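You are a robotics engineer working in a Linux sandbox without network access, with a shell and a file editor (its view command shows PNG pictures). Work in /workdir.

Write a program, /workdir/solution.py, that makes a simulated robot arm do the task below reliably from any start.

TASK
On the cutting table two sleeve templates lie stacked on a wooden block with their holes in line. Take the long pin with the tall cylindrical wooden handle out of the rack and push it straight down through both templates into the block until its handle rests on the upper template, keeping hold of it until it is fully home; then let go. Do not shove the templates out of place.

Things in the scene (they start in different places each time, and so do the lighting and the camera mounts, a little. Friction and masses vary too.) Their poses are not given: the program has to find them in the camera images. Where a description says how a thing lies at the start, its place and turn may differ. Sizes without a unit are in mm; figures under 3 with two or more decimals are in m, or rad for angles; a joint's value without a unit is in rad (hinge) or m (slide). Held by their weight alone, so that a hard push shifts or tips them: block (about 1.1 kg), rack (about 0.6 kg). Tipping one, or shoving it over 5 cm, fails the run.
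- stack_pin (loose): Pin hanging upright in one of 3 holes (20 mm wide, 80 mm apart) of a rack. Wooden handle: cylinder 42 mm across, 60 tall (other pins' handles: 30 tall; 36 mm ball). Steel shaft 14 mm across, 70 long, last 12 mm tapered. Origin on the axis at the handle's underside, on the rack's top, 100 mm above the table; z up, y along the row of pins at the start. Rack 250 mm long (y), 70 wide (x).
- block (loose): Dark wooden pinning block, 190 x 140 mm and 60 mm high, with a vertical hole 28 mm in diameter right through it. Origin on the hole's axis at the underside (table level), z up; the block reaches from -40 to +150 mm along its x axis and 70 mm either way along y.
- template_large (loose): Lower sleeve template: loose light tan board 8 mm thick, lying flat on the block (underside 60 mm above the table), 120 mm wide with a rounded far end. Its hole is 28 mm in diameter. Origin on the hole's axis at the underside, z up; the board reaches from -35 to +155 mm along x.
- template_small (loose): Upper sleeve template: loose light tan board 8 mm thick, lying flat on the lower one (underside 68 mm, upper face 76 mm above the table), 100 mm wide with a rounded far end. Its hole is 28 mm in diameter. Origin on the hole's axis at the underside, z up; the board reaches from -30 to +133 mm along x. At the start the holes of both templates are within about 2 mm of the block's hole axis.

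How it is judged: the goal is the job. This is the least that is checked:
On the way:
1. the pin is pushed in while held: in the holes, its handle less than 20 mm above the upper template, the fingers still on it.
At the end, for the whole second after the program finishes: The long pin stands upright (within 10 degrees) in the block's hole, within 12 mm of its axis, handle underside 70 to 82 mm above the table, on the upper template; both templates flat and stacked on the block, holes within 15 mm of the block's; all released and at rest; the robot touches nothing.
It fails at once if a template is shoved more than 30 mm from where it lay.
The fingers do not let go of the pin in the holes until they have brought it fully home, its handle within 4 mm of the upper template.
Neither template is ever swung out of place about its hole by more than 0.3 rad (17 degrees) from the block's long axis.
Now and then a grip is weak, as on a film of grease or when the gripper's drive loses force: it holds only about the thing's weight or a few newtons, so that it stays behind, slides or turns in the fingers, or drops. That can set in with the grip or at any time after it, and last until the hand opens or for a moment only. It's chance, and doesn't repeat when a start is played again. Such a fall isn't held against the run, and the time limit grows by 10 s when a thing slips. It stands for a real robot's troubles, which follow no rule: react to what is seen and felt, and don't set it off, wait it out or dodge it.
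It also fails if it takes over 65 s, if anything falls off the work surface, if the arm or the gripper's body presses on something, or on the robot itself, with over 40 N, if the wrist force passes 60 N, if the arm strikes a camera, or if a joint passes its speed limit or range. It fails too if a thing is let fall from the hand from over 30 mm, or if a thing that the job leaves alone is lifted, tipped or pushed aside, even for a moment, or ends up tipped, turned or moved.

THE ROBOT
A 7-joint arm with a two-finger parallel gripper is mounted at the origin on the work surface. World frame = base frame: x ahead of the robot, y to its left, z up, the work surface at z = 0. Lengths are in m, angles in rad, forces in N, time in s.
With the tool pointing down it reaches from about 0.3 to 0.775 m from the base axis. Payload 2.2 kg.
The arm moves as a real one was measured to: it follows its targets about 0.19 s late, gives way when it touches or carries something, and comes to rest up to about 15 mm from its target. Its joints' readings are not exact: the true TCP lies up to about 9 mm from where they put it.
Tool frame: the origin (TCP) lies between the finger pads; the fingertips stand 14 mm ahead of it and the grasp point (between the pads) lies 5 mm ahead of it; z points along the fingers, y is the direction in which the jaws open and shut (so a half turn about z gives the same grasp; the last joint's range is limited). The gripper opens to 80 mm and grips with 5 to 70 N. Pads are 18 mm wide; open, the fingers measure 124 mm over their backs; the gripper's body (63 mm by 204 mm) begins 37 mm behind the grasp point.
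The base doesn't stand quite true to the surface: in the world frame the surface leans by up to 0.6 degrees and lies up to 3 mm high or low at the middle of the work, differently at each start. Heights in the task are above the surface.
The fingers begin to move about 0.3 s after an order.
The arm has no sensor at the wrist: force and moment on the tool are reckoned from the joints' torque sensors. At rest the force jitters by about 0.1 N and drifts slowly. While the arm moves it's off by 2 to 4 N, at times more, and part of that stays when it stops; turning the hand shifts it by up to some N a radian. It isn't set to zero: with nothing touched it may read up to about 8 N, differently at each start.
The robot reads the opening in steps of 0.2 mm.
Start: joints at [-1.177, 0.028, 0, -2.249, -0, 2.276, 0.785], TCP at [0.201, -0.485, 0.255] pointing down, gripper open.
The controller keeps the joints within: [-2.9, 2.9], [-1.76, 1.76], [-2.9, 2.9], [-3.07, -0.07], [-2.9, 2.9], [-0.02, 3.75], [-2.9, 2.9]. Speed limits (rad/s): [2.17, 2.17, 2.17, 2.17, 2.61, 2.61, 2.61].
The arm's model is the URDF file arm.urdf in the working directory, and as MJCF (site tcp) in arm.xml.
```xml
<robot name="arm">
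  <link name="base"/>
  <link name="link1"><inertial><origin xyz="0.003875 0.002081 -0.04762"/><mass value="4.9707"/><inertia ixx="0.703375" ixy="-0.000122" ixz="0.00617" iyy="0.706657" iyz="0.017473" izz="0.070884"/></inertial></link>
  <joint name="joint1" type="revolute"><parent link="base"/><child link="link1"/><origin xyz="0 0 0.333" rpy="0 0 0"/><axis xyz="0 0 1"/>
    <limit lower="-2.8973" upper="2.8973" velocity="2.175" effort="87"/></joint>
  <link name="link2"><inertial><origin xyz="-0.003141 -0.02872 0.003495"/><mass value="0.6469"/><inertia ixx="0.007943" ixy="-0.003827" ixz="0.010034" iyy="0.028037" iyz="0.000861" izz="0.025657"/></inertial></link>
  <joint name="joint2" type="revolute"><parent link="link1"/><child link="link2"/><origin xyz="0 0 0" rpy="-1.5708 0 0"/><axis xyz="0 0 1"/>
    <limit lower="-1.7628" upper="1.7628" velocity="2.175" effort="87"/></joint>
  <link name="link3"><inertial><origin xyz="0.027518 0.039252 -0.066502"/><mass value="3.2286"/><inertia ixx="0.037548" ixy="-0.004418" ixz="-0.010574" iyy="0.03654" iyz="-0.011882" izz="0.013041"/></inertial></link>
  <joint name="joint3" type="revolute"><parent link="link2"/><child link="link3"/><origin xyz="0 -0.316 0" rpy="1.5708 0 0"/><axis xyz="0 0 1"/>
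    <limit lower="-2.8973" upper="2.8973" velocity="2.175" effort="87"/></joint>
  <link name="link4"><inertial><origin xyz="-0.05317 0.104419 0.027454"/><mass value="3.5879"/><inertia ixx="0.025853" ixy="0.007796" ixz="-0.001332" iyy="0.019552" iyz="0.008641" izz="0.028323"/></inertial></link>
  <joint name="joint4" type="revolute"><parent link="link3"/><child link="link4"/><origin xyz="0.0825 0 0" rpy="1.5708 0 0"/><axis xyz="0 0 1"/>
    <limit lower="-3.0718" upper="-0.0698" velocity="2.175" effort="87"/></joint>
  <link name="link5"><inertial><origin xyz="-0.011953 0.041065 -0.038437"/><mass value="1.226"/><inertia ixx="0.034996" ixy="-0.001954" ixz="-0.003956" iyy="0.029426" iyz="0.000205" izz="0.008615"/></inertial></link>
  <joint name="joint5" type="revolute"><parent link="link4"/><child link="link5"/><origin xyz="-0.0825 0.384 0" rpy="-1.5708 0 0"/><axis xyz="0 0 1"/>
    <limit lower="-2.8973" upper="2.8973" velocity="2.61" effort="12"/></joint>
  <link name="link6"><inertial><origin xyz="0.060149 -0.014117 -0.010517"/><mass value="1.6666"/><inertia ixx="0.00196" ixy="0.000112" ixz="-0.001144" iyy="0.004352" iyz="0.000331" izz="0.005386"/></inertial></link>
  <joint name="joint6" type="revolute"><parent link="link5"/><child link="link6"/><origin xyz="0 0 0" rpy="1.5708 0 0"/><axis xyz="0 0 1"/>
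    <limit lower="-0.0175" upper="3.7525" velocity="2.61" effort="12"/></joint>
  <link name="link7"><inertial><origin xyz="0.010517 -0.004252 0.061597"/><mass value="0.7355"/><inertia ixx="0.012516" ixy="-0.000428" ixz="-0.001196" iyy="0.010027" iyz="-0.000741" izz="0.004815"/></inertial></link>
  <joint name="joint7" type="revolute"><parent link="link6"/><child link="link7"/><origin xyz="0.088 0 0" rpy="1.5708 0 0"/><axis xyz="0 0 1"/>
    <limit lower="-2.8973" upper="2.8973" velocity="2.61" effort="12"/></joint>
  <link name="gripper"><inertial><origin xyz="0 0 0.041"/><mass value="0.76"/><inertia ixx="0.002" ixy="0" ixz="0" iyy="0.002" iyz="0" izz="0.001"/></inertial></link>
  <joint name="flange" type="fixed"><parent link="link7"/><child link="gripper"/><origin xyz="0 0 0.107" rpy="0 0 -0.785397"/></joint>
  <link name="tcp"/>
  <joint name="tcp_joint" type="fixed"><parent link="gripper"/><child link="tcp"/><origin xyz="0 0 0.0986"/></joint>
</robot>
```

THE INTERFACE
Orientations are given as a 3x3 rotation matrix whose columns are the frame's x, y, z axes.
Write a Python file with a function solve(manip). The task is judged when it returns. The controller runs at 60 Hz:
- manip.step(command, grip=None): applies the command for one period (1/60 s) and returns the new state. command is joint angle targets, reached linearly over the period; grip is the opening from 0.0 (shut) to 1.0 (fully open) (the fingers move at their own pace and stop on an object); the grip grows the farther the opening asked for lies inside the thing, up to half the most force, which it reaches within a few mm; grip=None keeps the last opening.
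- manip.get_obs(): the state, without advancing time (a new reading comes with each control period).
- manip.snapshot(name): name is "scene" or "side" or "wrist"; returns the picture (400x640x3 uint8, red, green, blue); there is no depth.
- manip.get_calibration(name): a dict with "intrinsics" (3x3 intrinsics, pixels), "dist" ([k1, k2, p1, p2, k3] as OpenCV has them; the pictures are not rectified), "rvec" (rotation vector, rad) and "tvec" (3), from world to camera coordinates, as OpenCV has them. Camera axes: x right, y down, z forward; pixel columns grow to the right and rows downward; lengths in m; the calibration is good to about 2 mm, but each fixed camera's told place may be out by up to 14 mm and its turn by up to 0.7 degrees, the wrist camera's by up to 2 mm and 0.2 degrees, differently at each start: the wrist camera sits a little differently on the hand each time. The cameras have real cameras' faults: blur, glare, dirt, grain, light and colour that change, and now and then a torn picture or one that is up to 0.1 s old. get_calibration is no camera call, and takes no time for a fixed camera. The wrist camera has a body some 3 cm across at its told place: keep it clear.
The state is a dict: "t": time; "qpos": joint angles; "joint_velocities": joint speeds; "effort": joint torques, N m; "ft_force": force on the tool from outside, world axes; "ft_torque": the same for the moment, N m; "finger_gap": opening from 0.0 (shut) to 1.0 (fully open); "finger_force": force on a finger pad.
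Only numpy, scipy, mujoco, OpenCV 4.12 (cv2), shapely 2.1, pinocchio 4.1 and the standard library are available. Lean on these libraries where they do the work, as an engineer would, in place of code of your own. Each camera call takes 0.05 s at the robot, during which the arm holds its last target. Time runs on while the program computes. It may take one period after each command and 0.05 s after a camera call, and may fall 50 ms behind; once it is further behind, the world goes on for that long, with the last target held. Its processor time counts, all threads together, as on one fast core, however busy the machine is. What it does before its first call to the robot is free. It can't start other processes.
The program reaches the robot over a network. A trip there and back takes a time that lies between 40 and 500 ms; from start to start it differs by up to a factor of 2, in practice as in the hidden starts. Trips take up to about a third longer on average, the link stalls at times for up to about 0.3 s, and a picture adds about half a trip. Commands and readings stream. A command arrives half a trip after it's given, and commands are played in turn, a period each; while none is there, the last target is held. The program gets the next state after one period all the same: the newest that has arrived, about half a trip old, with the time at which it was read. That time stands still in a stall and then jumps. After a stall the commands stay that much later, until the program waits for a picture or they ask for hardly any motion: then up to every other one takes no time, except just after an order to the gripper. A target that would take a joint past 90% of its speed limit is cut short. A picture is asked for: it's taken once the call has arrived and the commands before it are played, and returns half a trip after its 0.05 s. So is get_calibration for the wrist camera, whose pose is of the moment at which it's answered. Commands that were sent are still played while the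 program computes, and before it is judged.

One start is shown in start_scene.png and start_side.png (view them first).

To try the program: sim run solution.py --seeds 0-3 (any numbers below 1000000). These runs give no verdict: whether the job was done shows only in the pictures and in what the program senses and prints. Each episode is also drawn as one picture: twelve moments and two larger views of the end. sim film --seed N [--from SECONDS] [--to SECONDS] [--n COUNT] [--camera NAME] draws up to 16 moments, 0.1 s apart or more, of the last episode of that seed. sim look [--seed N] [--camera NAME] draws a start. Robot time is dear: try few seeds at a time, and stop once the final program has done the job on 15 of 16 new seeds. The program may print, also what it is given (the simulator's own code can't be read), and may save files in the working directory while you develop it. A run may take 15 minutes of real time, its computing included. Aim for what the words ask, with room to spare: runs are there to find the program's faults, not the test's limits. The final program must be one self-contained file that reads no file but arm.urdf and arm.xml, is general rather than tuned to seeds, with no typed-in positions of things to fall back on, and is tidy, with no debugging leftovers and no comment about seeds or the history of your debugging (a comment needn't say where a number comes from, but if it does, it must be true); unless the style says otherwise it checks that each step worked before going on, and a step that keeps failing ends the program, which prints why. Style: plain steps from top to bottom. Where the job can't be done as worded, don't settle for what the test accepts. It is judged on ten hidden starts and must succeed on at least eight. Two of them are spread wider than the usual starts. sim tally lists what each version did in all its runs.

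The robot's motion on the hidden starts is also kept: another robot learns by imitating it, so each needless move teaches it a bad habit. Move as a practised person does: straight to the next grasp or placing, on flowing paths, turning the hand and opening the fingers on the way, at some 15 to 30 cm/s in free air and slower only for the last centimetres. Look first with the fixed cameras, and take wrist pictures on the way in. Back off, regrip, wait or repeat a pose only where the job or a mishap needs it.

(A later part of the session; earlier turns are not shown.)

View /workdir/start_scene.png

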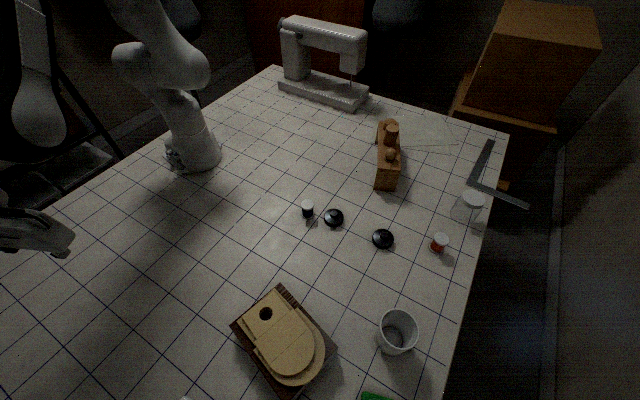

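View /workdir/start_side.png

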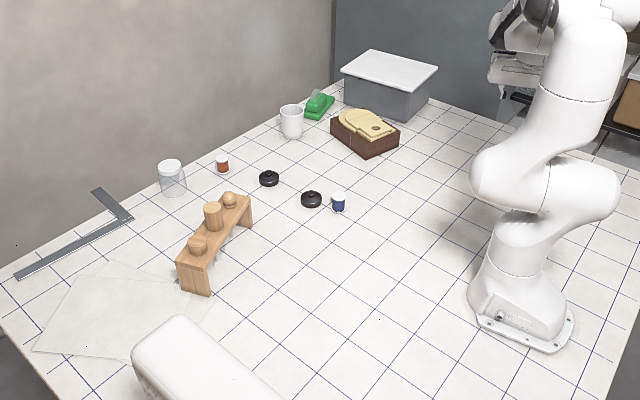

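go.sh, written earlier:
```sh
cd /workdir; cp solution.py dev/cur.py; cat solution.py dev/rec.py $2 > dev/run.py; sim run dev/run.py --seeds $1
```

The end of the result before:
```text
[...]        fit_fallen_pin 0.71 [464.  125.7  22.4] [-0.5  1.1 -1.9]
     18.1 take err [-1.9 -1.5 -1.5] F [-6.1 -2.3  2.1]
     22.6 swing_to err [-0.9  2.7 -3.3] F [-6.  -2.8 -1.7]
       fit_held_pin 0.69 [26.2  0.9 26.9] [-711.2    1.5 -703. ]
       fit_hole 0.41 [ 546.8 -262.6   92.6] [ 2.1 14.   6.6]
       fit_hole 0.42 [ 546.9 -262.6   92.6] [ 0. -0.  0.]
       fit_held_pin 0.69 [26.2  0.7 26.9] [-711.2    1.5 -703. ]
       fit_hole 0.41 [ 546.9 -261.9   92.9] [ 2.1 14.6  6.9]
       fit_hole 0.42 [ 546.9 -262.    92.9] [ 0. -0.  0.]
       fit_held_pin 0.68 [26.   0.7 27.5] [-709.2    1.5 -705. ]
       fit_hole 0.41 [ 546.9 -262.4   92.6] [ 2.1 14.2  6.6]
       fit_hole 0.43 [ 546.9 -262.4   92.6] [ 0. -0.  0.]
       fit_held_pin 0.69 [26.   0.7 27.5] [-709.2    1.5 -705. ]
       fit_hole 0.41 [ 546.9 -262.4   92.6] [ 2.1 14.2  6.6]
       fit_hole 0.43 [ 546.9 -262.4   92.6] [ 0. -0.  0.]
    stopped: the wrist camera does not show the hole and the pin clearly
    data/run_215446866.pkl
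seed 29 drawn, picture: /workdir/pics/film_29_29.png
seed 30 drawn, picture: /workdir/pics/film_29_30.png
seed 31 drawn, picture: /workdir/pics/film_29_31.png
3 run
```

```bash
cd /workdir; sed -i "s/if i<2: continue/if i<2 or (p['name']=='wrist' and i>2 and d['pics'][i-1]['name']=='wrist' and p['step']-d['pics'][i-1]['step']<10): continue/" dev/show.py; sed -i "s/for k,(j,n,T0,T,s) in enumerate(\[x for x in d\['fits'\] if x\[0\]==i\])/for k,(j,n,T0,T,s) in enumerate({x[1]:x for x in d['fits'] if x[0]==i}.values())/" dev/show.py; python3 dev/show.py data/run_*
```

View /workdir/pics/a.png

View /workdir/pics/film_29_31.png

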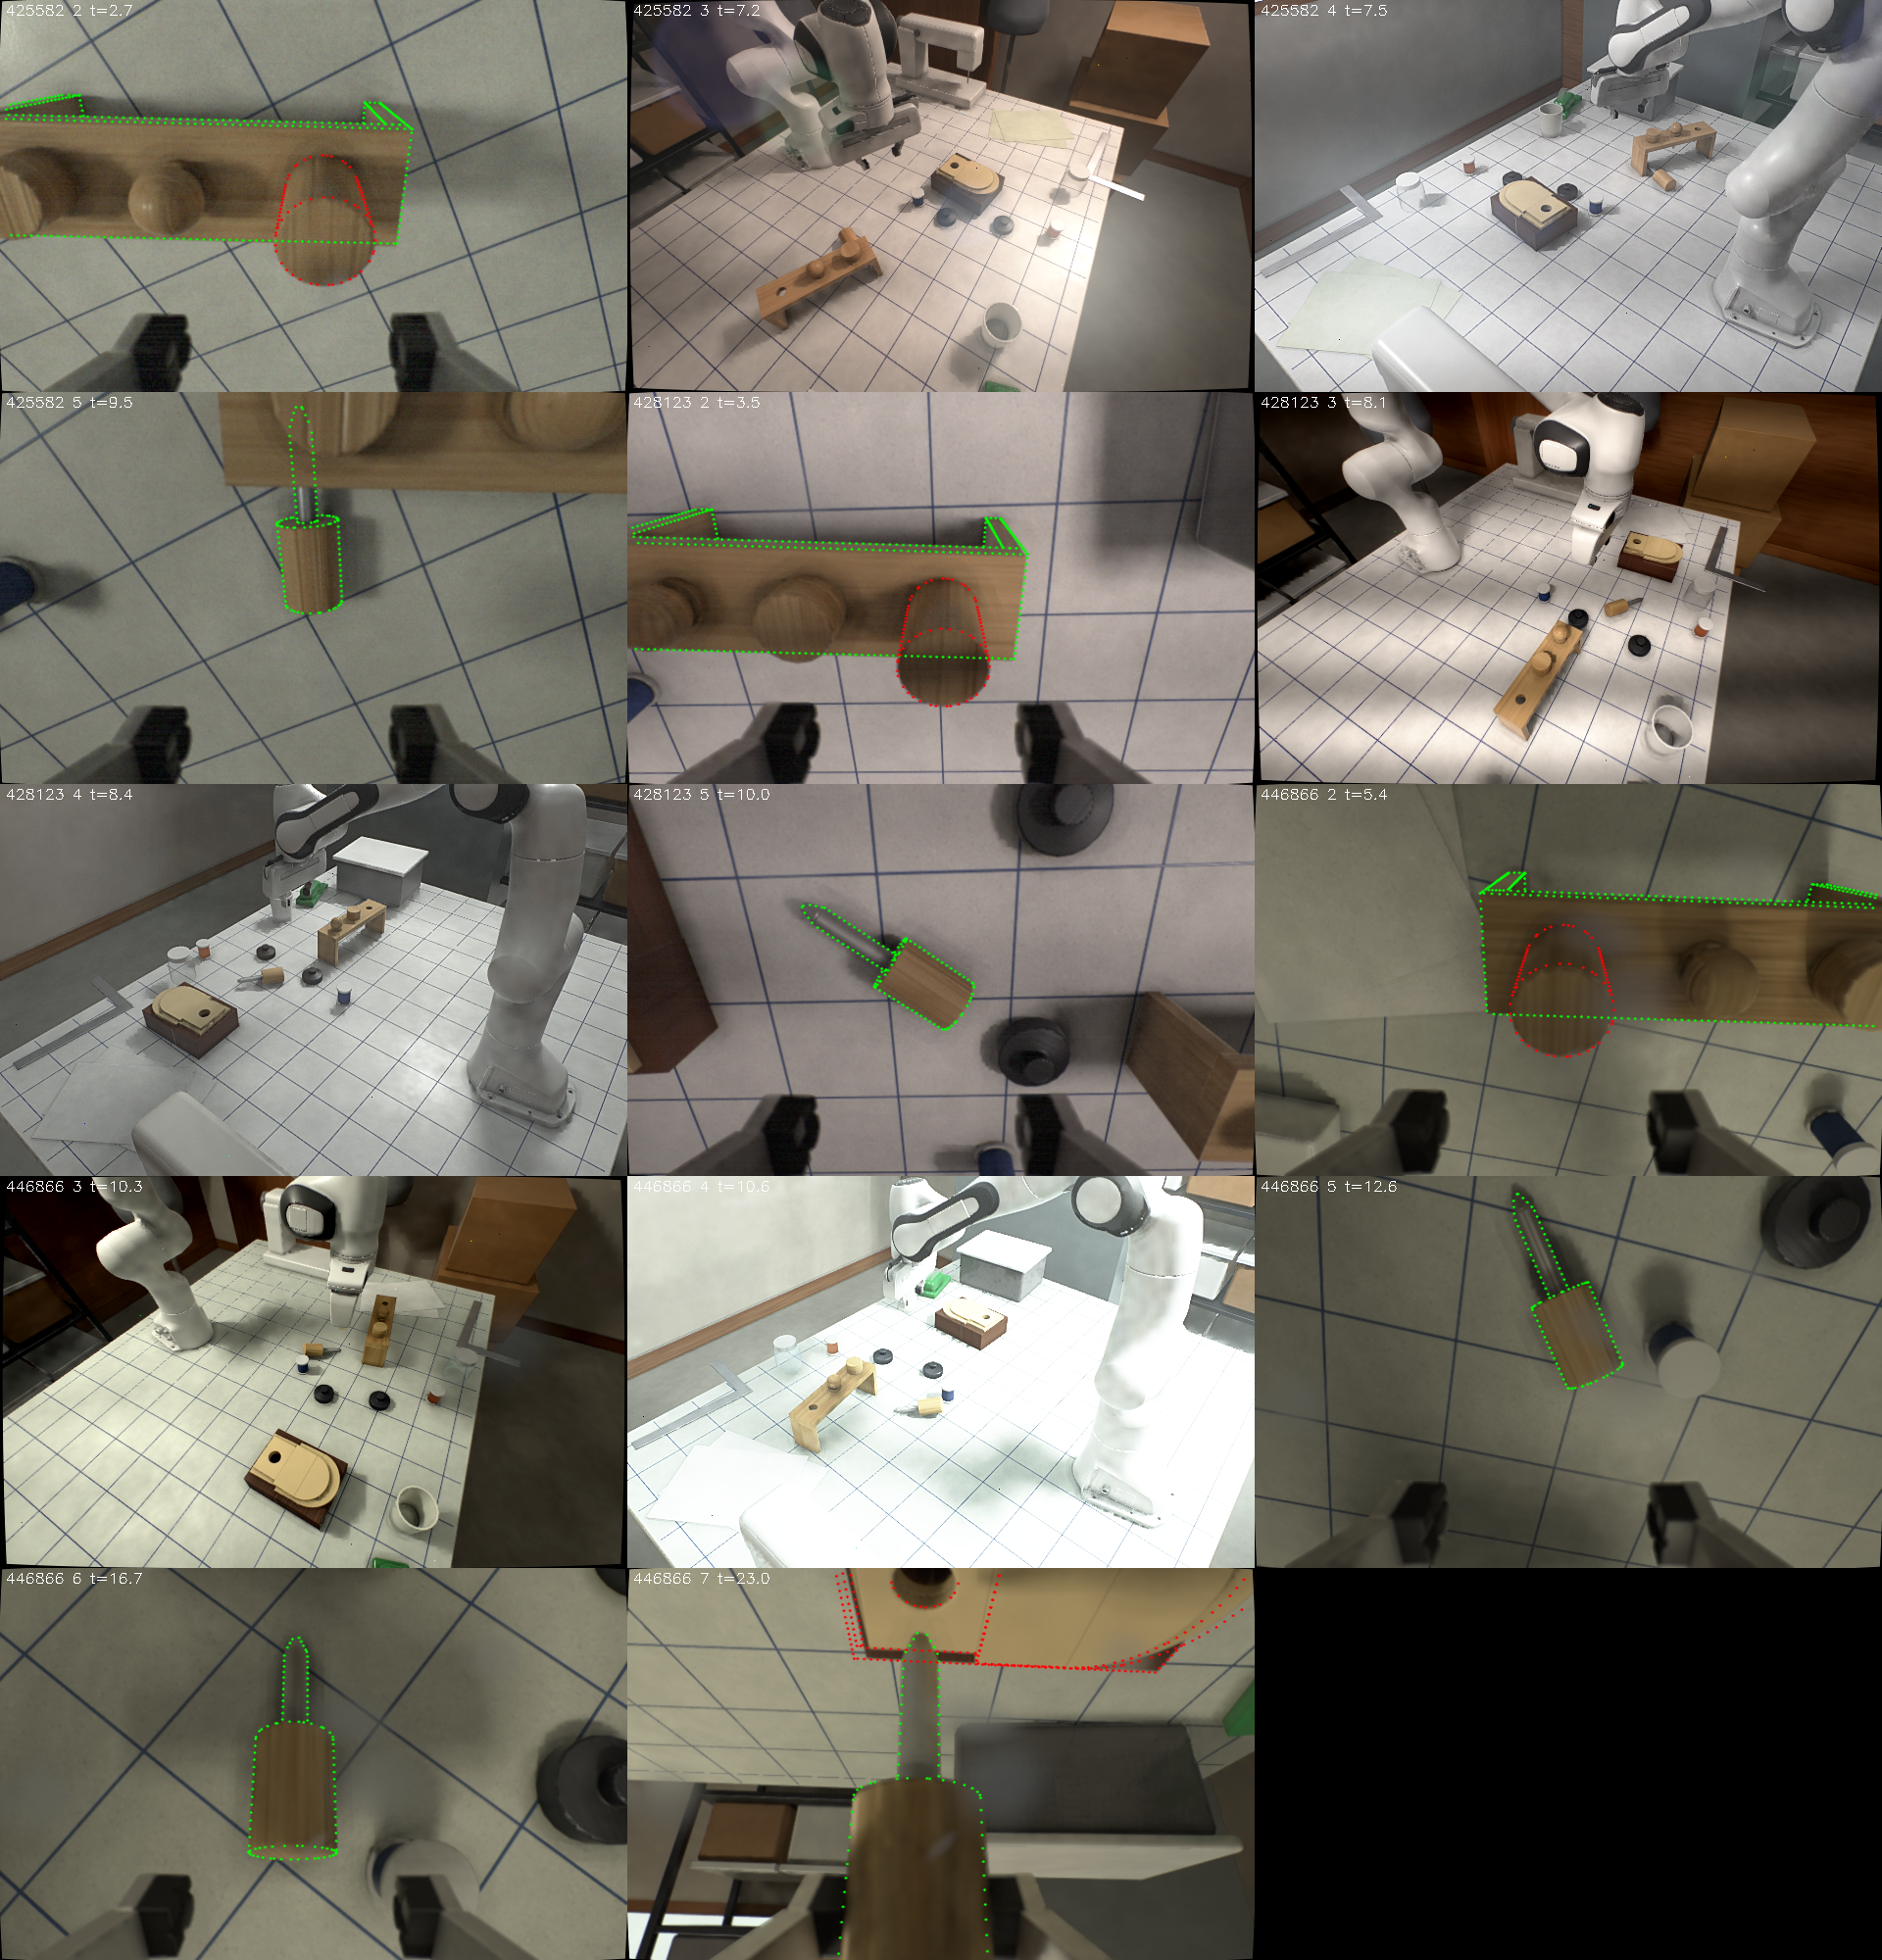

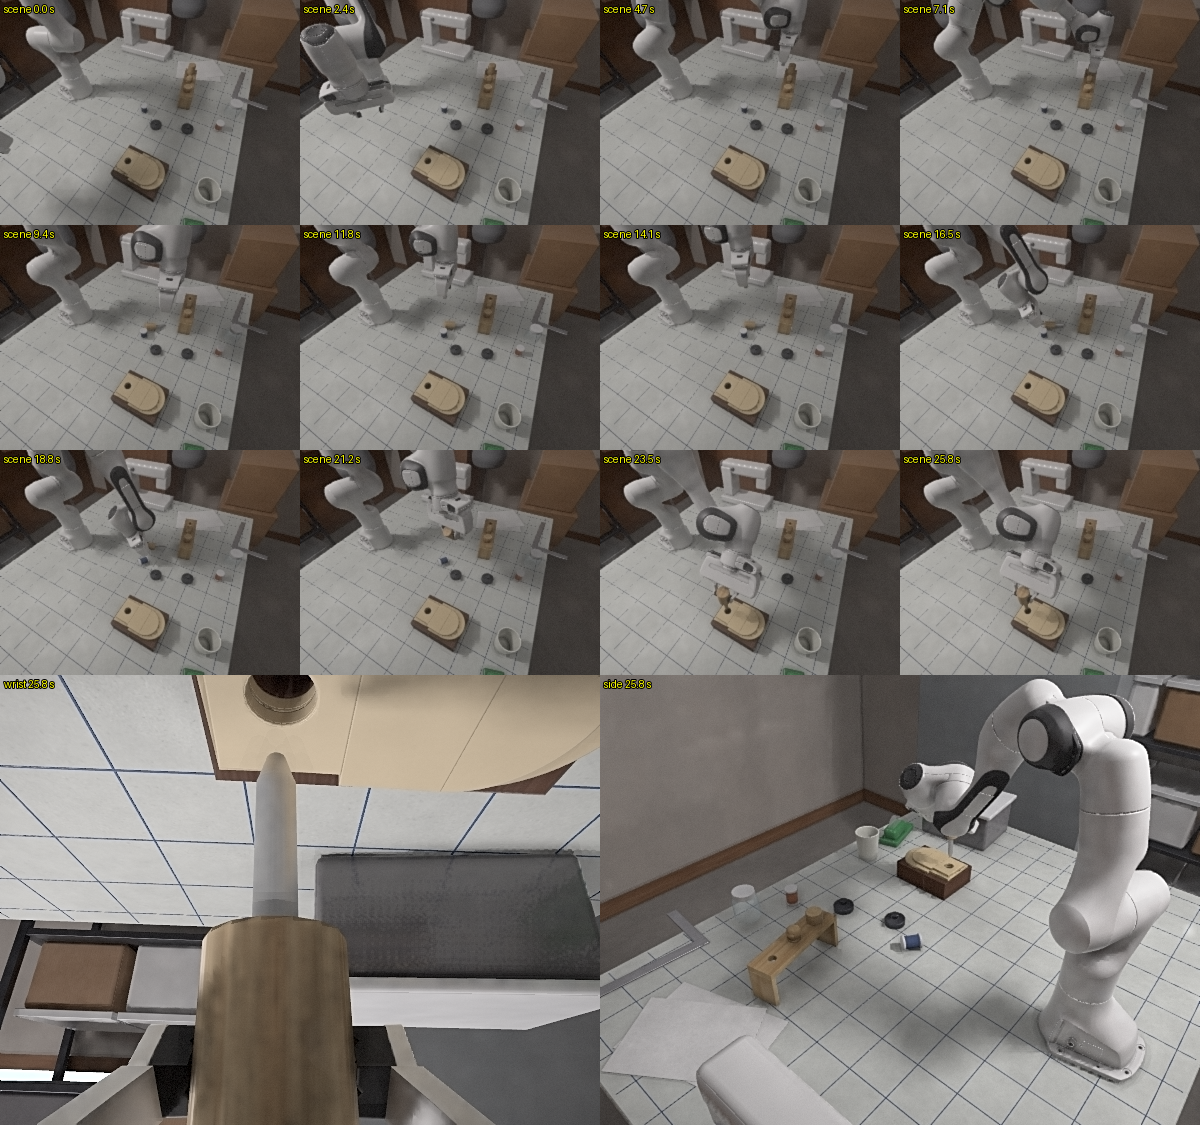

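```bash
cd /workdir; cat dev/inj_drop.py > dev/inj_piv.py; cat >> dev/inj_piv.py <<'E'
def locate_fallen(robot,scene):
    place=find_new_wood([robot.look("scene"), robot.look("side")], scene)
    R=robot.target()[:3,:3];above=frame([*place[:2],.19],R);robot.move([(above,.2)])
    pin,s=find_fallen_pin(robot.look("wrist"), place, robot.fingers())
    t=unit(-pin[:3,2]*[1,1,0]);yaw=np.arctan2(t[1],t[0]);print('yaw',yaw)
    if abs(yaw)>1.9: yaw-=np.pi*np.sign(yaw)
    R=turn(yaw*Z)@DOWN;g=frame(apply(pin,.046*Z)+.003*Z,R)
    robot.move([(raised(g,.09),.2)]);pin,s=fit_fallen_pin(robot.look("wrist"),pin,robot.fingers(),.015)
    g=frame(apply(pin,.046*Z)+.001*Z,R);take(robot,g);held=np.linalg.inv(robot.pose())@pin
    robot.move([(raised(g,.025),.06)]);robot.look('wrist')
    for o in np.arange(.039,.0425,.00025):
        robot.opening=o;robot.wait(.55);print('%.2f gap %.2f F %.2f'%(o*1e3,robot.gap()*1e3,robot.state['finger_force']))
        if robot.state['finger_force']<9: robot.look('wrist')
        if robot.state['finger_force']<3.5: break
    for k in range(3):
        robot.move([(raised(robot.target(),.03),.05)]);robot.look('wrist');robot.look('side');print(robot.state['finger_force'])
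    raise Failure('test over')
E
mkdir -p data/drop; mv data/run_* data/drop/; bash dev/go.sh 30 dev/inj_piv.py | grep -v fit_f; python3 dev/show.py data/run_*
```

View /workdir/pics/a.png

```text
seed 30: ran (27.91 s, 0.67 s of it while the program computed)
  peaks (forces smoothed over 0.04 s; joint_speed as a share of its limit): {'wrist_N': 2.77, 'joint_speed': 0.56}
  printed:
       tall 0.24   tall 0.27   tall -0.17   tall -0.27   tall -0.03   tall -0.12  0.6 survey err [ 0.  0. -0.] F [ 2.  -4.   4.6]
       fit_rack 0.71 [ 563.9 -238.5  103.7] [ -9.1 -11.2  -1.3]
       fit_standing_pin 0.62 [ 555.1 -316.   103.7] [-1.7  2.3  0. ]
       tall 0.29  5.0 take err [-0.1 -0.2  0.1] F [ 0.1 -4.   5.5]
    the grip gave way: looking for the pin
       find_fallen_pin 0.71 [659.8  86.5  18.2] [-742.2 -617.4  260.5]
    yaw 0.6938702932563827
     12.9 take err [0.7 0.4 0.6] F [-0.2 -4.5  5.1]
    39.00 gap 41.08 F 34.85
    39.25 gap 41.08 F 34.85
    39.50 gap 41.08 F 34.85
    39.75 gap 41.08 F 34.85
    40.00 gap 41.08 F 34.85
    40.25 gap 41.08 F 34.85
    40.50 gap 41.24 F 30.40
    40.75 gap 41.24 F 29.98
    41.00 gap 41.24 F 23.45
    41.25 gap 41.41 F 17.32
    41.50 gap 41.57 F 11.72
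    41.75 gap 41.57 F 4.16
    0.0
    0.0
    0.0
    stopped: test over
    data/run_215561428.pkl
seed 30 drawn, picture: /workdir/pics/film_30_30.png
1 run
```

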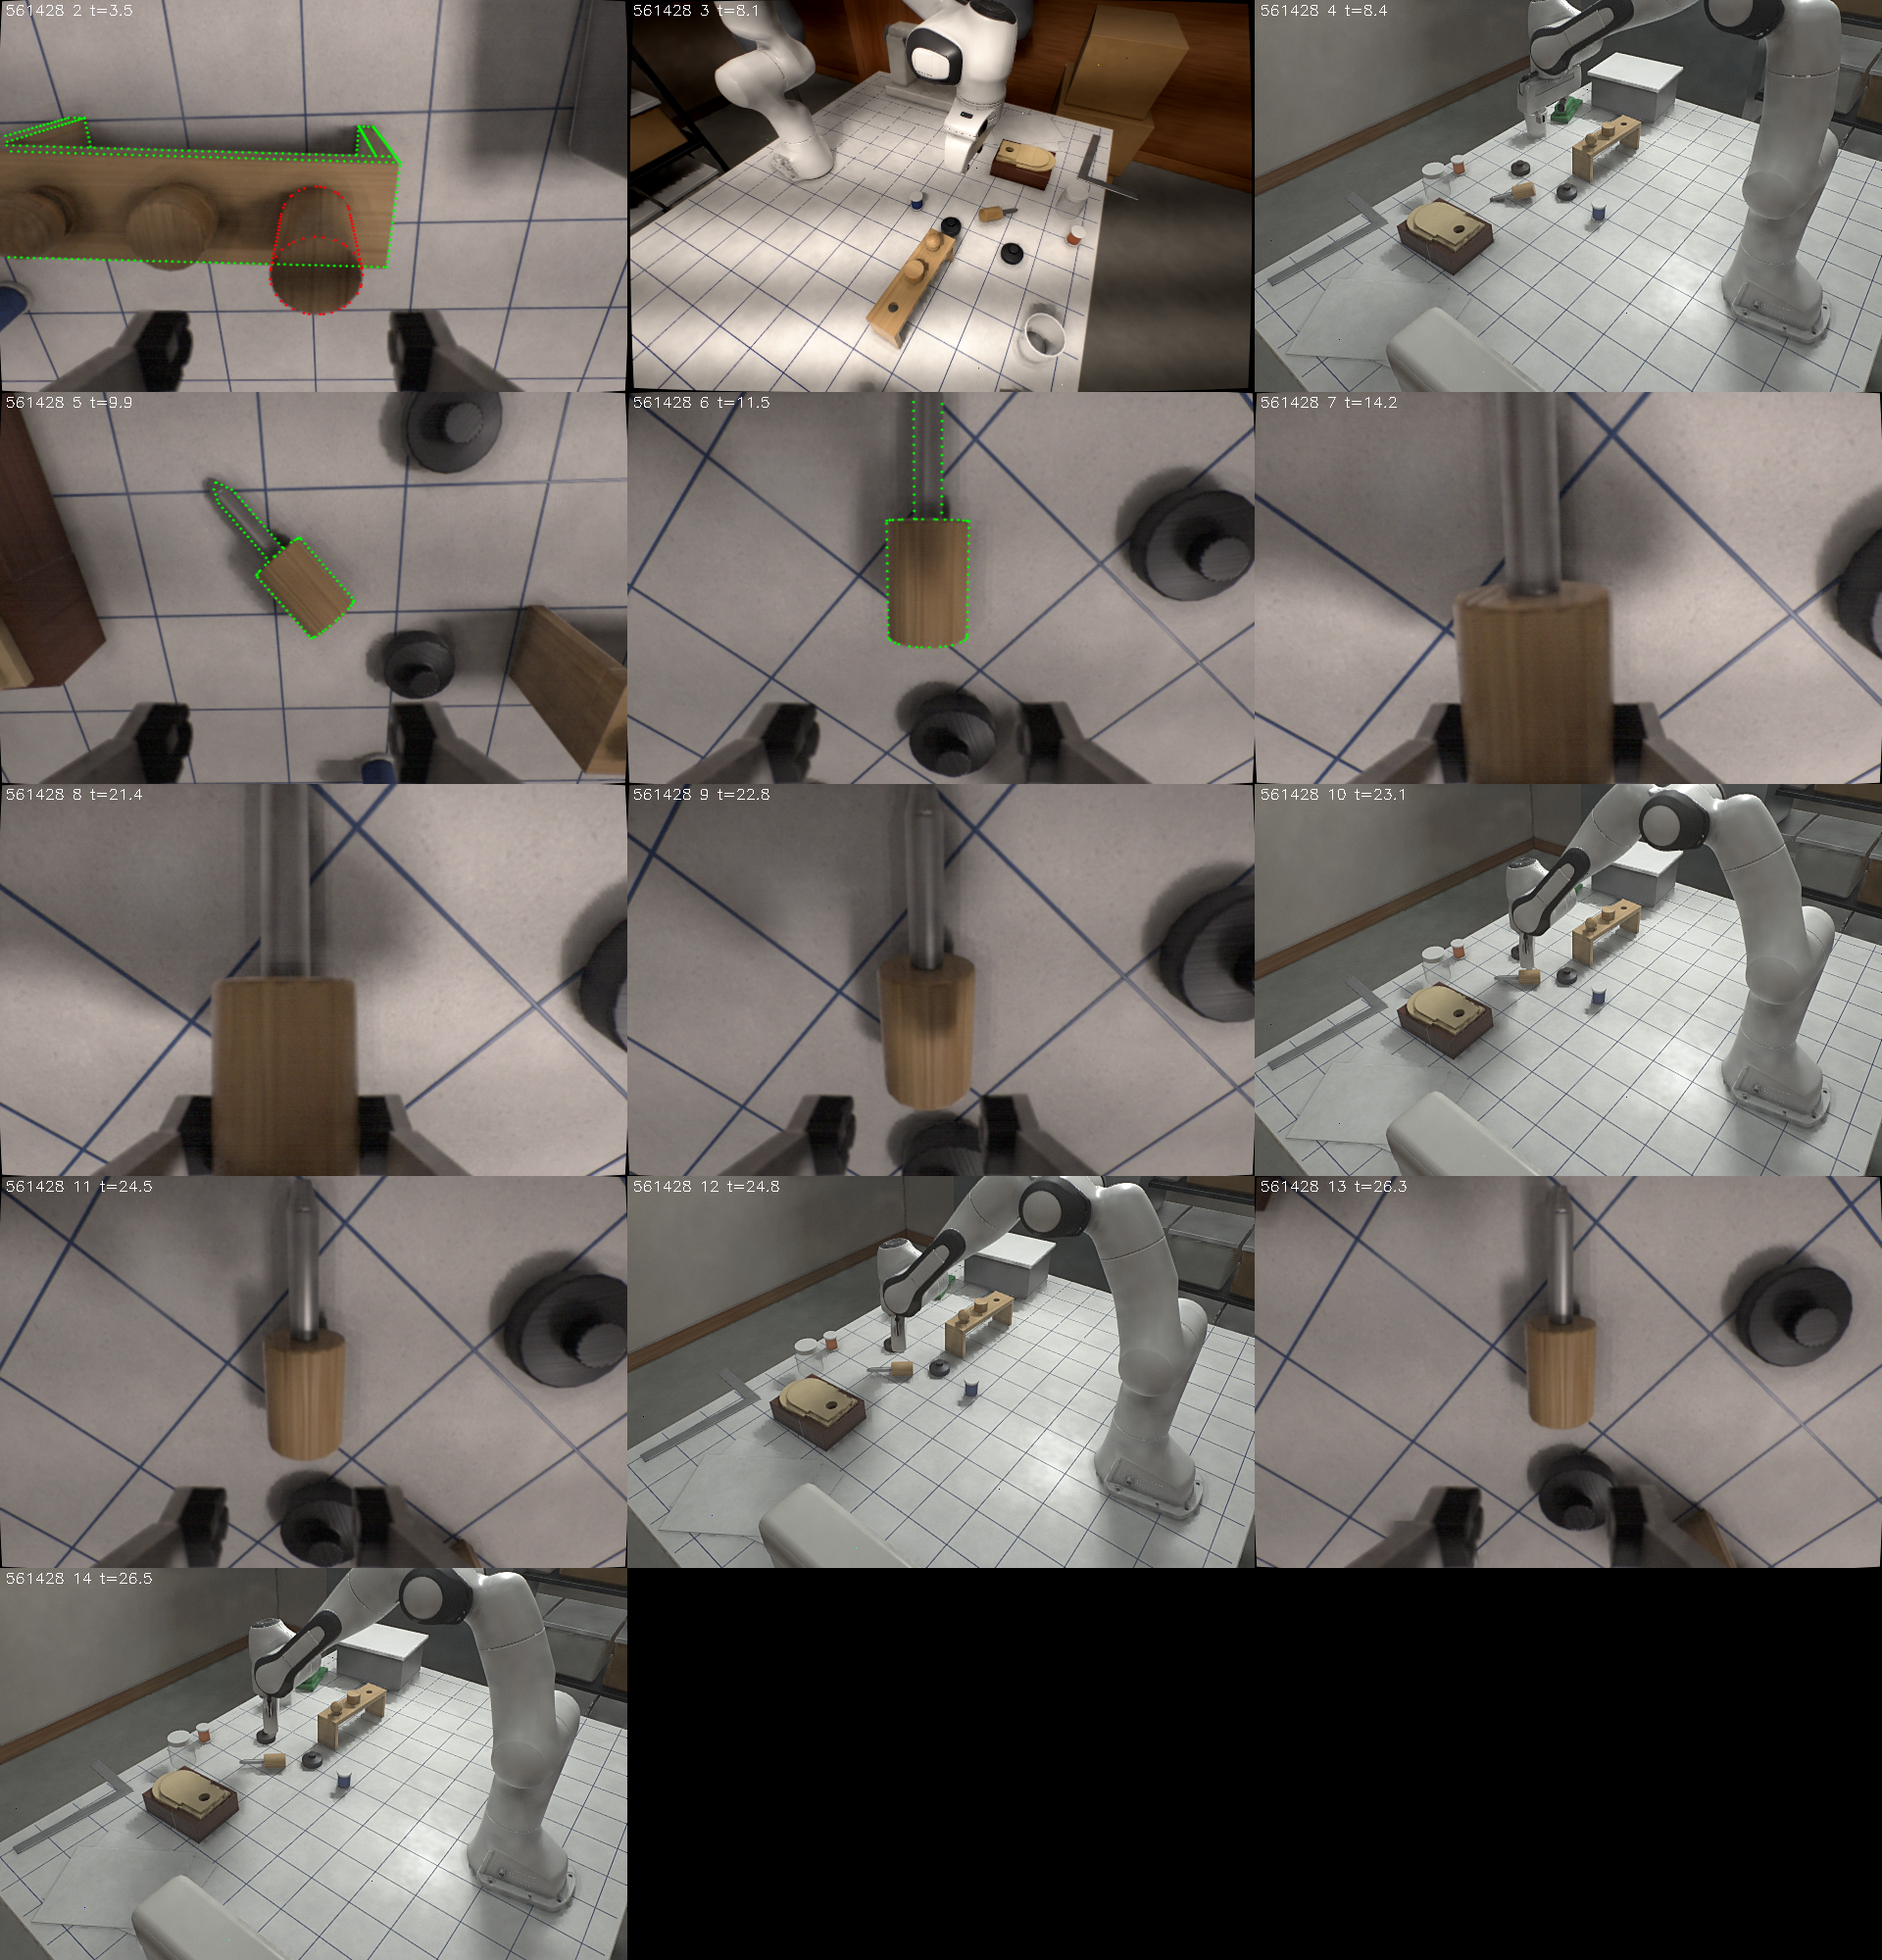

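```bash
cd /workdir; mv data/run_* data/drop/; python3 - <<'E'
s=open('solution.py').read()
def between(a,b,new):
    global s
    i=s.index(a);j=s.index(b,i);s=s[:i]+new+s[j:]
def rep(a,b):
    global s
    assert a in s,a
    s=s.replace(a,b)
rep("import gaussian_filter1d","import distance_transform_edt, gaussian_filter1d, map_coordinates")
rep("spin(0.15 * jaws)","spin(0.22 * jaws)")
rep('''LYING_PITCH = np''','''def find_clutter(views):
    """For each cell of GRID, its distance from anything that both cameras see standing on the table."""
    odd = []
    for view in views:
        light, warmth, _ = plan_view(view, 0.015)
        light = above_surroundings(cv2.medianBlur(light - np.median(light), 3))
        odd.append((light < -0.4) | (abs(cv2.medianBlur(warmth, 3)) > 0.15))
    both = cv2.morphologyEx(np.uint8(odd[0] & odd[1]), cv2.MORPH_OPEN, np.ones((2, 2), np.uint8))
    return (distance_transform_edt(both == 0) - 1) * CELL


LYING_PITCH = np''')
rep("# a fallen pin rests on its tip and the handle's lower rim","# of a fallen pin that rests on its tip")
rep('''                                   views=views, start=robot.q)''','''                                   views=views, rack_fits=rack_fits, start=robot.q)''')
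between("def hand_points","def locate_again",'''SWING_HEIGHT = 0.28
CLUTTER_HEIGHT = 0.055
MARGIN = 0.006
SLANT = np.radians(38)  # between fingers and pin, in a grasp that lets the arm stand a lying pin up
PIN_POINTS = np.array([[0, 0, z] for z in np.linspace(-SHAFT_L, HANDLE_H, 8)])
OBSTACLES = {"stack": box(-0.04, 0.155, -0.07, 0.07, -STACK_TOP, 0), "rack": box(-0.035, 0.035, -0.125, 0.125, -RACK_TOP, 0.04)}


def hand_points(robot):
    """Points on the outside of the open hand, the wrist camera and the wrist, in the hand's frame."""
    body = itertools.product((-0.032, 0.032), np.linspace(-0.102, 0.102, 9), (-0.032, -0.065, -0.1))
    tips = itertools.product((-0.009, 0.009), (-0.046, 0.046), (0.014, -0.01))
    wrist = itertools.product((-0.05, 0, 0.05), (-0.05, 0, 0.05), (-0.13, -0.2, -0.27))
    camera = robot.mount[:3, 3] + 0.02 * np.vstack([np.eye(3), -np.eye(3)])
    return np.vstack([*body, *tips, *wrist, camera])


def clearance(scene, points):
    """The least distance of points (the last axis but one) from the stack, the rack with its pins, and the clutter."""
    cells = np.moveaxis((points[..., :2] - GRID[0, 0]) / CELL, -1, 0)
    room = np.maximum(map_coordinates(scene.clutter, cells, order=1), points[..., 2] - CLUTTER_HEIGHT)
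    for name, part in OBSTACLES.items():
        room = np.minimum(room, part.distance(apply(np.linalg.inv(getattr(scene, name)), points)))
    return room.min(-1)


def swing_is_clear(robot, scene, start, end):
    """Whether a swing keeps the hand and a pin in it above everything on the table and the arm off the cameras."""
    points = np.vstack([hand_points(robot), [0.065, 0, 0.09]])
    for q in np.linspace(start, end, 12):
        if apply(hand_pose(q), points)[:, 2].min() < RACK_TOP + 0.05:
            return False
        if min(np.linalg.norm(DATA.xpos - view.eye, axis=1).min() for view in scene.views) < 0.2:
            return False
    return True


def at_swing_height(T):
    return raised(T, SWING_HEIGHT - T[2, 3])


def joints_above(robot, scene, approach):
    """Joints at swing height from which the hand can go down through the poses of an approach, or None."""
    poses = [*approach, raised(approach[0], 0.04), raised(approach[0], 0.08)]
    if clearance(scene, np.vstack([apply(T, hand_points(robot)) for T in poses])) < MARGIN:
        return None
    q = distant_joints(at_swing_height(approach[0]), robot.q)
    try:
        return q if q is not None and len(route(q, [(T, FAST) for T in approach], 0.1)) else None
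    except Failure:
        return None


def swing_to(robot, scene, approaches, stop=lambda: False):
    """Goes up, over and down to the first pose of the nearest approach that is clear and in reach.
    Returns that approach's index, or None if there is none."""
    up = at_swing_height(robot.target())
    here = route(robot.q, [(up, FAST)], 0.1)[-1]
    found = [joints_above(robot, scene, approach) for approach in approaches]
    usable = [i for i, q in enumerate(found) if q is not None and swing_is_clear(robot, scene, here, q)]
    if not usable:
        return None
    best = min(usable, key=lambda i: np.linalg.norm(found[i] - here))
    robot.move([(up, 0.22), (found[best], 1.0), (approaches[best][0], 0.2)], stop, blend=0.55)
    return best


def lying_grasp(pin, angle, flipped=False):
    """The hand across a lying handle, its fingers at `angle` to the pin, the camera toward the tip unless flipped."""
    tipward = -pin[:3, 2]
    jaws = unit(np.cross(tipward, Z))
    R = turn(-angle * jaws) @ np.c_[np.cross(jaws, tipward), jaws, tipward] @ turn(flipped * np.pi * Z)
    return frame(apply(pin, 0.033 * Z) - 0.005 * R[:, 2], R)


def approach_to(hand):
    return hand @ frame(-0.08 * Z), hand @ frame(-0.04 * Z), hand


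def go_to_lying(robot, scene, pin, styles):
    """Goes to where one of the styles of lying_grasp starts and looks again.
    Returns the pin's pose and the grasp, or None if the hand has no way in."""
    best = swing_to(robot, scene, [approach_to(lying_grasp(pin, *style)) for style in styles])
    if best is None:
        return None
    for _ in range(TRIES):
        seen, score = fit_fallen_pin(robot.look("wrist"), pin, robot.fingers(), 0.018)
        if score > 0.45:
            return seen, lying_grasp(seen, *styles[best])
    raise Slipped("the pin has rolled away")


def free_places(robot, scene, pin):
    """A few poses on the table, near the pin's, at which a slanted grasp of it would be clear and in reach."""
    surface = STACK_TOP if pin[2, 3] > STACK_TOP else 0
    about_handle = frame([-pin[0, 3], -pin[1, 3], -surface]) @ pin
    needs = np.vstack([apply(about_handle, PIN_POINTS), apply(lying_grasp(about_handle, SLANT), hand_points(robot))])
    spots = grid_points(0)[::6, ::6].reshape(-1, 3)
    spots = spots[(abs(np.linalg.norm(spots, axis=1) - 0.5) < 0.13) & (spots[:, 0] > 0.3) & (abs(spots[:, 1]) < 0.38)]
    ranked = []
    for R in (turn(k * np.pi / 4 * Z) for k in range(8)):
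        room = np.minimum(clearance(scene, spots[:, None] + needs[needs[:, 2] < 0.15] @ R.T), 0.04)
        merit = room - 0.03 * np.linalg.norm(spots[:, :2] - pin[:2, 3], axis=1)
        ranked += [(merit[i], frame(spots[i], R) @ about_handle) for i in np.argsort(-merit)[:3]]
    ranked.sort(key=lambda place: -place[0])
    good = (T for _, T in ranked if joints_above(robot, scene, approach_to(lying_grasp(T, SLANT))) is not None)
    return list(itertools.islice(good, 3))


def move_to_free_place(robot, scene, pin):
    """Picks the pin up from above, which needs little room, and lays it down where there is more."""
    places = free_places(robot, scene, pin)
    square = np.pi / 2 - np.arcsin(pin[2, 2])
    found = places and (go_to_lying(robot, scene, pin, [(square, False), (square, True)]) or go_to_lying(
        robot, scene, pin, [(square + lean, flipped) for lean in (-0.35, 0.35) for flipped in (False, True)]))
    if not found:
        raise Failure("the hand cannot get at the fallen pin without touching other things")
    pin, hand = found
    take(robot, hand)
    held = np.linalg.inv(robot.pose()) @ pin
    robot.load = PIN_WEIGHT
    if OBSTACLES["rack"].distance(apply(np.linalg.inv(scene.rack) @ raised(pin, 0.05), PIN_POINTS)).min() < 0.01:
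        out = frame(0.008 * Z + SHAFT_L * unit(pin[:3, 2] * [1, 1, 0])) @ hand  # from under the rack
        robot.move([(raised(hand, 0.008), 0.08), (out, 0.10)], blend=0.25)
    hands = [place @ np.linalg.inv(held) for place in places]
    best = swing_to(robot, scene, [(raised(T, 0.02), T) for T in hands], stop=lambda: pin_lost(robot))
    if pin_lost(robot):
        raise Slipped("the pin dropped again")
    if best is None:
        raise Failure("the arm cannot bring the fallen pin to a free place")
    robot.move([(hands[best], 0.05)], blend=0.25)
    open_fingers(robot)
    return places[best]


def locate_fallen(robot, scene):
    """Finds the pin lying on the table or on the templates, and returns its pose."""
    for _ in range(TRIES):
        views = [robot.look("scene"), robot.look("side")]
        place = find_new_wood(aligned(views, scene), aligned(scene.views, scene), scene.stack)
        if place is None:
            robot.move([(at_swing_height(robot.target()), FAST), (scene.start, 0.8)])  # the arm may hide it
            continue
        above = frame([*place[:2], 0.20 + place[2] / 2], robot.target()[:3, :3])
        if upright(above) and above[0, 0] > 0:
            robot.move([(raised(robot.target(), max(0, above[2, 3] - robot.target()[2, 3])), FAST), (above, FAST)])
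        else:
            swing_to(robot, scene, [[frame(above[:3, 3], DOWN)]])
        pin, score = find_fallen_pin(robot.look("wrist"), place, robot.fingers())
        if score > 0.5:
            return pin
    raise Failure("the fallen pin is nowhere to be seen")


def aligned(views, scene):
    """The fixed cameras' views, moved so as to agree with the wrist camera about the rack."""
    views = [copy(view) for view in views]
    for view, (rack, score) in zip(views, scene.rack_fits):
        view.eye = view.eye + (score > SEEN) * (scene.rack - rack)[:3, 3]
    return views


def go_to_fallen(robot, scene):
    """Returns the fallen pin's pose and a grasp from which it can be stood up, with the hand ready before it."""
    scene.clutter = find_clutter(aligned(scene.views, scene))
    pin = locate_fallen(robot, scene)
    found = (go_to_lying(robot, scene, pin, [(SLANT,)])
             or go_to_lying(robot, scene, move_to_free_place(robot, scene, pin), [(SLANT,)]))
    if not found:
        raise Failure("the hand has no way to a slanted grasp of the fallen pin")
    return found


def carry_fallen(robot, scene, held):
    """Lifts the pin and stands it up beside the hole, where the leaning hand's camera sees both."""
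    approaches = []
    for yaw in np.arange(12) * np.pi / 6:
        home = frame(scene.stack[:3, 3], turn(yaw * Z)) @ np.linalg.inv(held)
        aside = 0.035 * unit(home[:3, 0] * [1, 1, 0]) + 0.028 * home[:3, 1]
        approaches.append((frame(aside + (SHAFT_L + 0.035) * Z) @ home, raised(home, SHAFT_L), home))
    robot.load = PIN_WEIGHT
    best = swing_to(robot, scene, approaches, stop=lambda: pin_lost(robot))
    if pin_lost(robot):
        raise Slipped("the pin dropped on the way to the hole")
    if best is None:
        raise Failure("the arm cannot stand the fallen pin up over the hole")


''')
rep('return ("fallen", *locate_fallen(robot, scene))','return ("fallen", *go_to_fallen(robot, scene))')
rep("from collections import deque\n","from collections import deque\nfrom copy import copy\n")
rep("def find_new_wood(views, scene):","def find_new_wood(views, start_views, stack):")
rep("np.linalg.inv(scene.stack), grid_points(0)","np.linalg.inv(stack), grid_points(0)")
rep("zip(views, scene.views)","zip(views, start_views)")
rep("self.planes[:, 3]).max(1)\n\n\ndef prism","self.planes[:, 3]).max(-1)\n\n\ndef prism")
between("    pin = locate_in_rack(robot, scene)\n    where","def solve",'''    for attempt in range(TRIES + 1):
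        try:
            if attempt == 0:
                where, pin = "rack", locate_in_rack(robot, scene)
                hand = standing_grasp(robot, pin)
            else:
                where, pin, hand = locate_again(robot, scene)
            take(robot, hand)
            held = np.linalg.inv(robot.pose()) @ pin
            if where == "rack":
                carry_from_rack(robot, scene)
            elif where == "fallen":
                carry_fallen(robot, scene, held)
            if where != "hole":
                insert(robot, scene, held)
            press_home(robot)
            let_go(robot)
            if locate_in_hole(robot, scene) is None:
                raise Failure("the pin was pressed home, but the last picture does not show it standing in the hole")
            return
        except Slipped as how:
            print(f"{how}: looking for the pin")
    raise Failure("the pin keeps slipping")


''')
rep("scene.rest_force","rest_force")
rep('''    grasp = robot.target()
    R =''','''    grasp, rest_force = robot.target(), robot.state["ft_force"].copy()
    R =''')
open('solution.py','w').write(s)
E
cat > dev/t6.py <<'E'
import sys;sys.path.insert(0,'.')
from solution import *
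import pickle,glob,time
out=[]
for f in sorted(glob.glob('data/cap_*')):
    d=pickle.load(open(f,'rb'));V=[View(d[c][0],d[c+'_cal'],camera_pose(d[c+'_cal'])) for c in['scene','side']]
    r=find_rack(V,find_stack(V));sc=SimpleNamespace(rack=mean_pose(r),rack_fits=r);V=aligned(V,sc);c=find_clutter(V)
    im=np.uint8(np.clip(V[0].sample(V[0].project(grid_points(.015)))*1.2,0,255));im[c<0]=(255,0,255);out.append(cv2.resize(im,None,fx=2,fy=2))
cv2.imwrite('pics/a.png',np.vstack([np.hstack(out[i:i+4]) for i in range(0,16,4)])[...,::-1])
E
python3 dev/t6.py
```

View /workdir/pics/a.png

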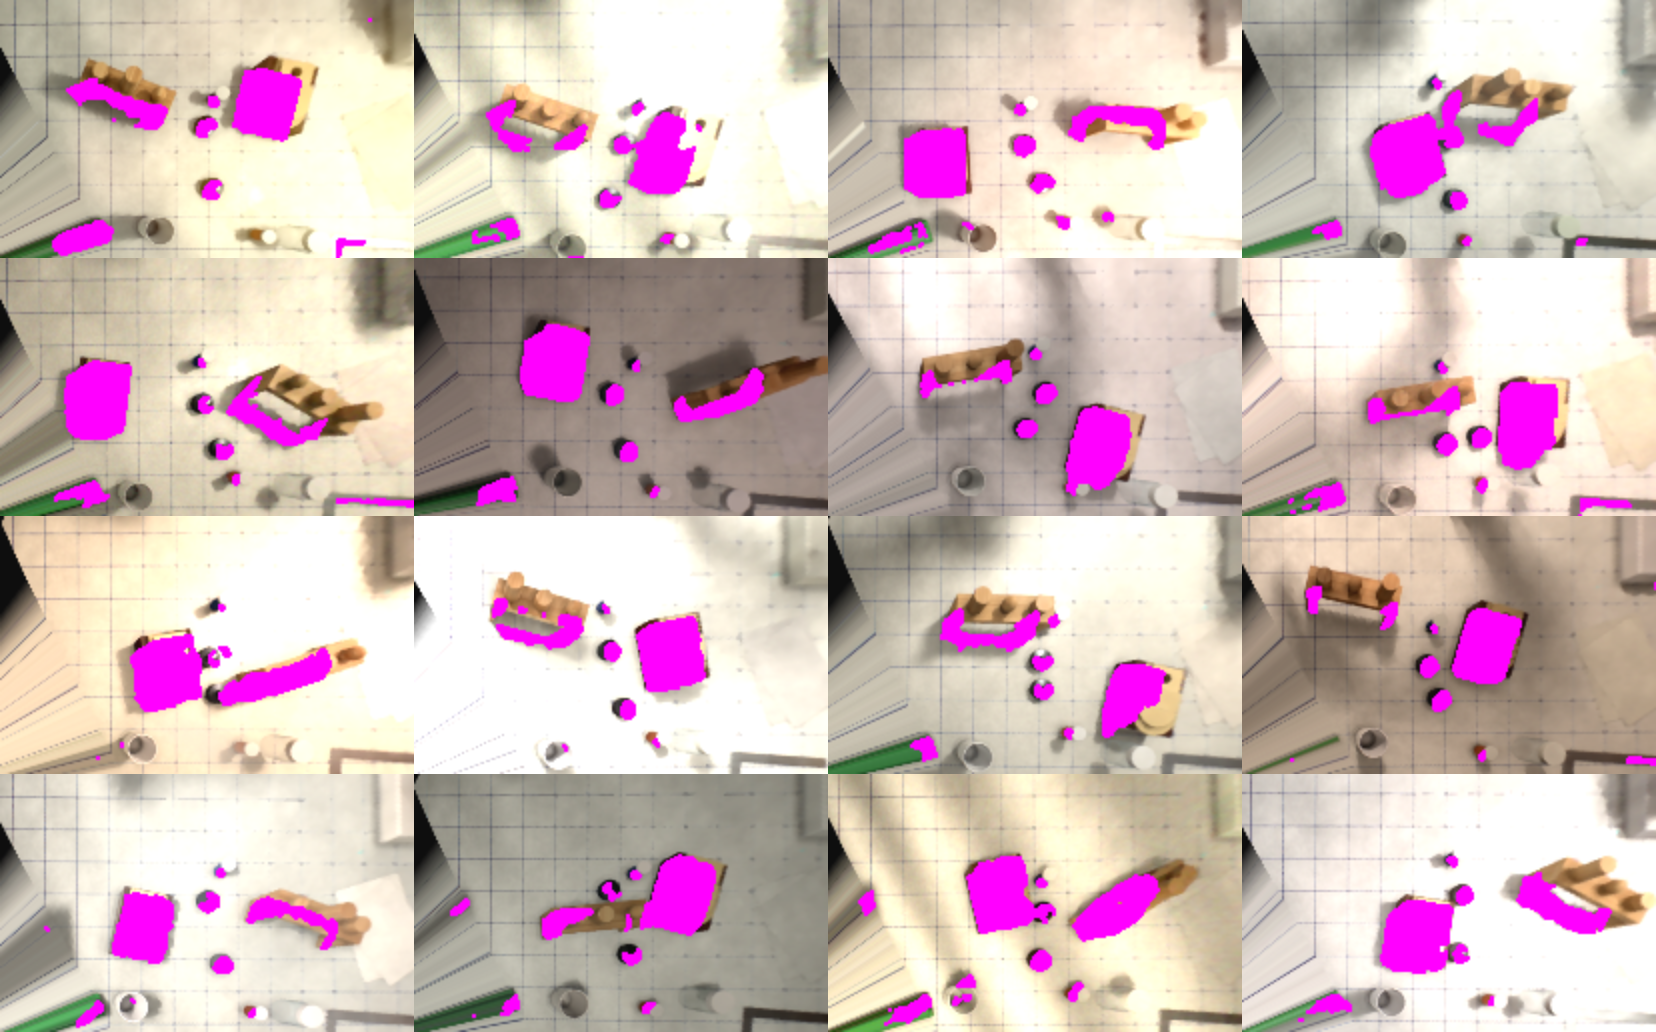

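```bash
cd /workdir; sed -i 's/(distance_transform_edt(both == 0) - 1) \* CELL/(distance_transform_edt(both == 0) - 2) * CELL/' solution.py; sed -i "s/find_fallen_pin='PIN',fit_fallen_pin='PIN',/find_fallen_pin='PIN',fit_fallen_pin='PIN',/; s/            print('  ',name/            if not(name=='fit_fallen_pin' and a[3]<.01): print('  ',name/; s/print('   tall %.2f'%out,end='')/print(' %.2f'%out,end='')/" dev/rec.py; bash dev/go.sh 29-31 dev/inj_drop.py
```

```text
seed 29: ran (16.37 s, 0.97 s of it while the program computed)
  peaks (forces smoothed over 0.04 s; joint_speed as a share of its limit): {'wrist_N': 3.35, 'joint_speed': 0.39}
  printed:
     0.29 0.12 -0.17 -0.18 -0.30 -0.29  0.6 survey err [ 0.  0. -0.] F [-2.8  2.5 -1. ]
       fit_rack 0.68 [ 389.7 -359.6  108.8] [  3.  -18.5   3.8]
       fit_standing_pin 0.54 [ 351.2 -427.5  108.8] [0.1 2.2 0. ]
     0.16  4.1 take err [ 0.3 -0.   0. ] F [-3.9  3.4 -0.8]
    the grip gave way: looking for the pin
       find_fallen_pin 0.66 [ 374.  -246.9   24.7] [-916.2  400.5   12.6]
      9.2 swing_to err [-0.8 -1.4 -0.4] F [-4.   4.7  1.1]
     14.6 swing_to err [-0.2 -0.8  2.7] F [-4.8 -3.2 -0.8]
       fit_fallen_pin 0.71 [ 380.6 -246.2   27.6] [6.5 0.6 2.9]
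    stopped: a place that the hand must go to is out of its reach
    data/run_215711387.pkl
seed 30: ran (25.19 s, 0.96 s of it while the program computed)
  peaks (forces smoothed over 0.04 s; joint_speed as a share of its limit): {'wrist_N': 2.85, 'joint_speed': 0.55}
  printed:
     0.24 0.27 -0.17 -0.27 -0.03 -0.12  0.6 survey err [ 0.  0. -0.] F [ 2.  -4.   4.6]
       fit_rack 0.71 [ 564.1 -238.4  103.6] [ -8.8 -11.1  -1.4]
       fit_standing_pin 0.60 [ 555.2 -315.8  103.6] [-1.8  2.4  0. ]
     0.27  5.0 take err [-0.1 -0.2  0.1] F [-0.3 -3.6  5.2]
    the grip gave way: looking for the pin
       find_fallen_pin 0.71 [657.1  84.5  24.1] [-667.2 -715.7  206.7]
     13.6 swing_to err [-0.2 -1.   2.8] F [ 1.6 -4.3  3.5]
       fit_fallen_pin 0.70 [656.3  85.1  19.8] [-0.8  0.7 -4.3]
     15.4 take err [ 0.1 -0.4  0.6] F [ 1.3 -6.7  3. ]
     19.0 swing_to err [-1.1 -1.8 14.9] F [ 2.3 -3.   2.7]
       fit_held_pin 0.62 [21.2  0.  29.1] [-615.9    3.2 -787.8]
       fit_hole 0.69 [618.2 322.8  80.8] [ 0.3 11.6  0.9]
       fit_hole 0.70 [618.3 322.8  80.8] [ 0.   0.1 -0. ]
     21.9 insert err [1.2 0.9 6.9] F [ 3.2 -3.4  6.4]
     21.9 press_home err [1.2 0.9 6.9] F [ 3.2 -3.4  6.4]
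       fit_standing_pin 0.57 [619.  324.9  80.8] [0.7 2.1 0. ]
    done: the pin stands home in the block
    data/run_215728480.pkl
seed 31: ran (13.87 s, 0.88 s of it while the program computed)
  peaks (forces smoothed over 0.04 s; joint_speed as a share of its limit): {'wrist_N': 3.83, 'joint_speed': 0.42}
  printed:
     -0.12 -0.39 -0.04 -0.15 0.24 0.21  0.6 survey err [0. 0. 0.] F [-3.3 -1.9  1.2]
       fit_rack 0.73 [609.3 274.  111.3] [15.5 -4.9  6.3]
       fit_standing_pin 0.41 [594.9 353.7 111.3] [-1.1  0.8  0. ]
     0.07  6.8 take err [ 0.4 -0.2 -0.5] F [-5.2 -1.9  2.3]
    the grip gave way: looking for the pin
       find_fallen_pin 0.74 [465.1 124.6  24.5] [-782.9 -582.3  219.2]
     12.0 swing_to err [-0.9  1.1  0.2] F [-4.2 -1.5  2.6]
     12.0 swing_to err [-0.9  1.1  0.2] F [-4.2 -1.5  2.6]
     12.0 swing_to err [-0.9  1.1  0.2] F [-4.2 -1.5  2.6]
    stopped: the hand cannot get at the fallen pin without touching other things
    data/run_215709723.pkl
seed 29 drawn, picture: /workdir/pics/film_33_29.png
seed 30 drawn, picture: /workdir/pics/film_33_30.png
seed 31 drawn, picture: /workdir/pics/film_33_31.png
3 run
```

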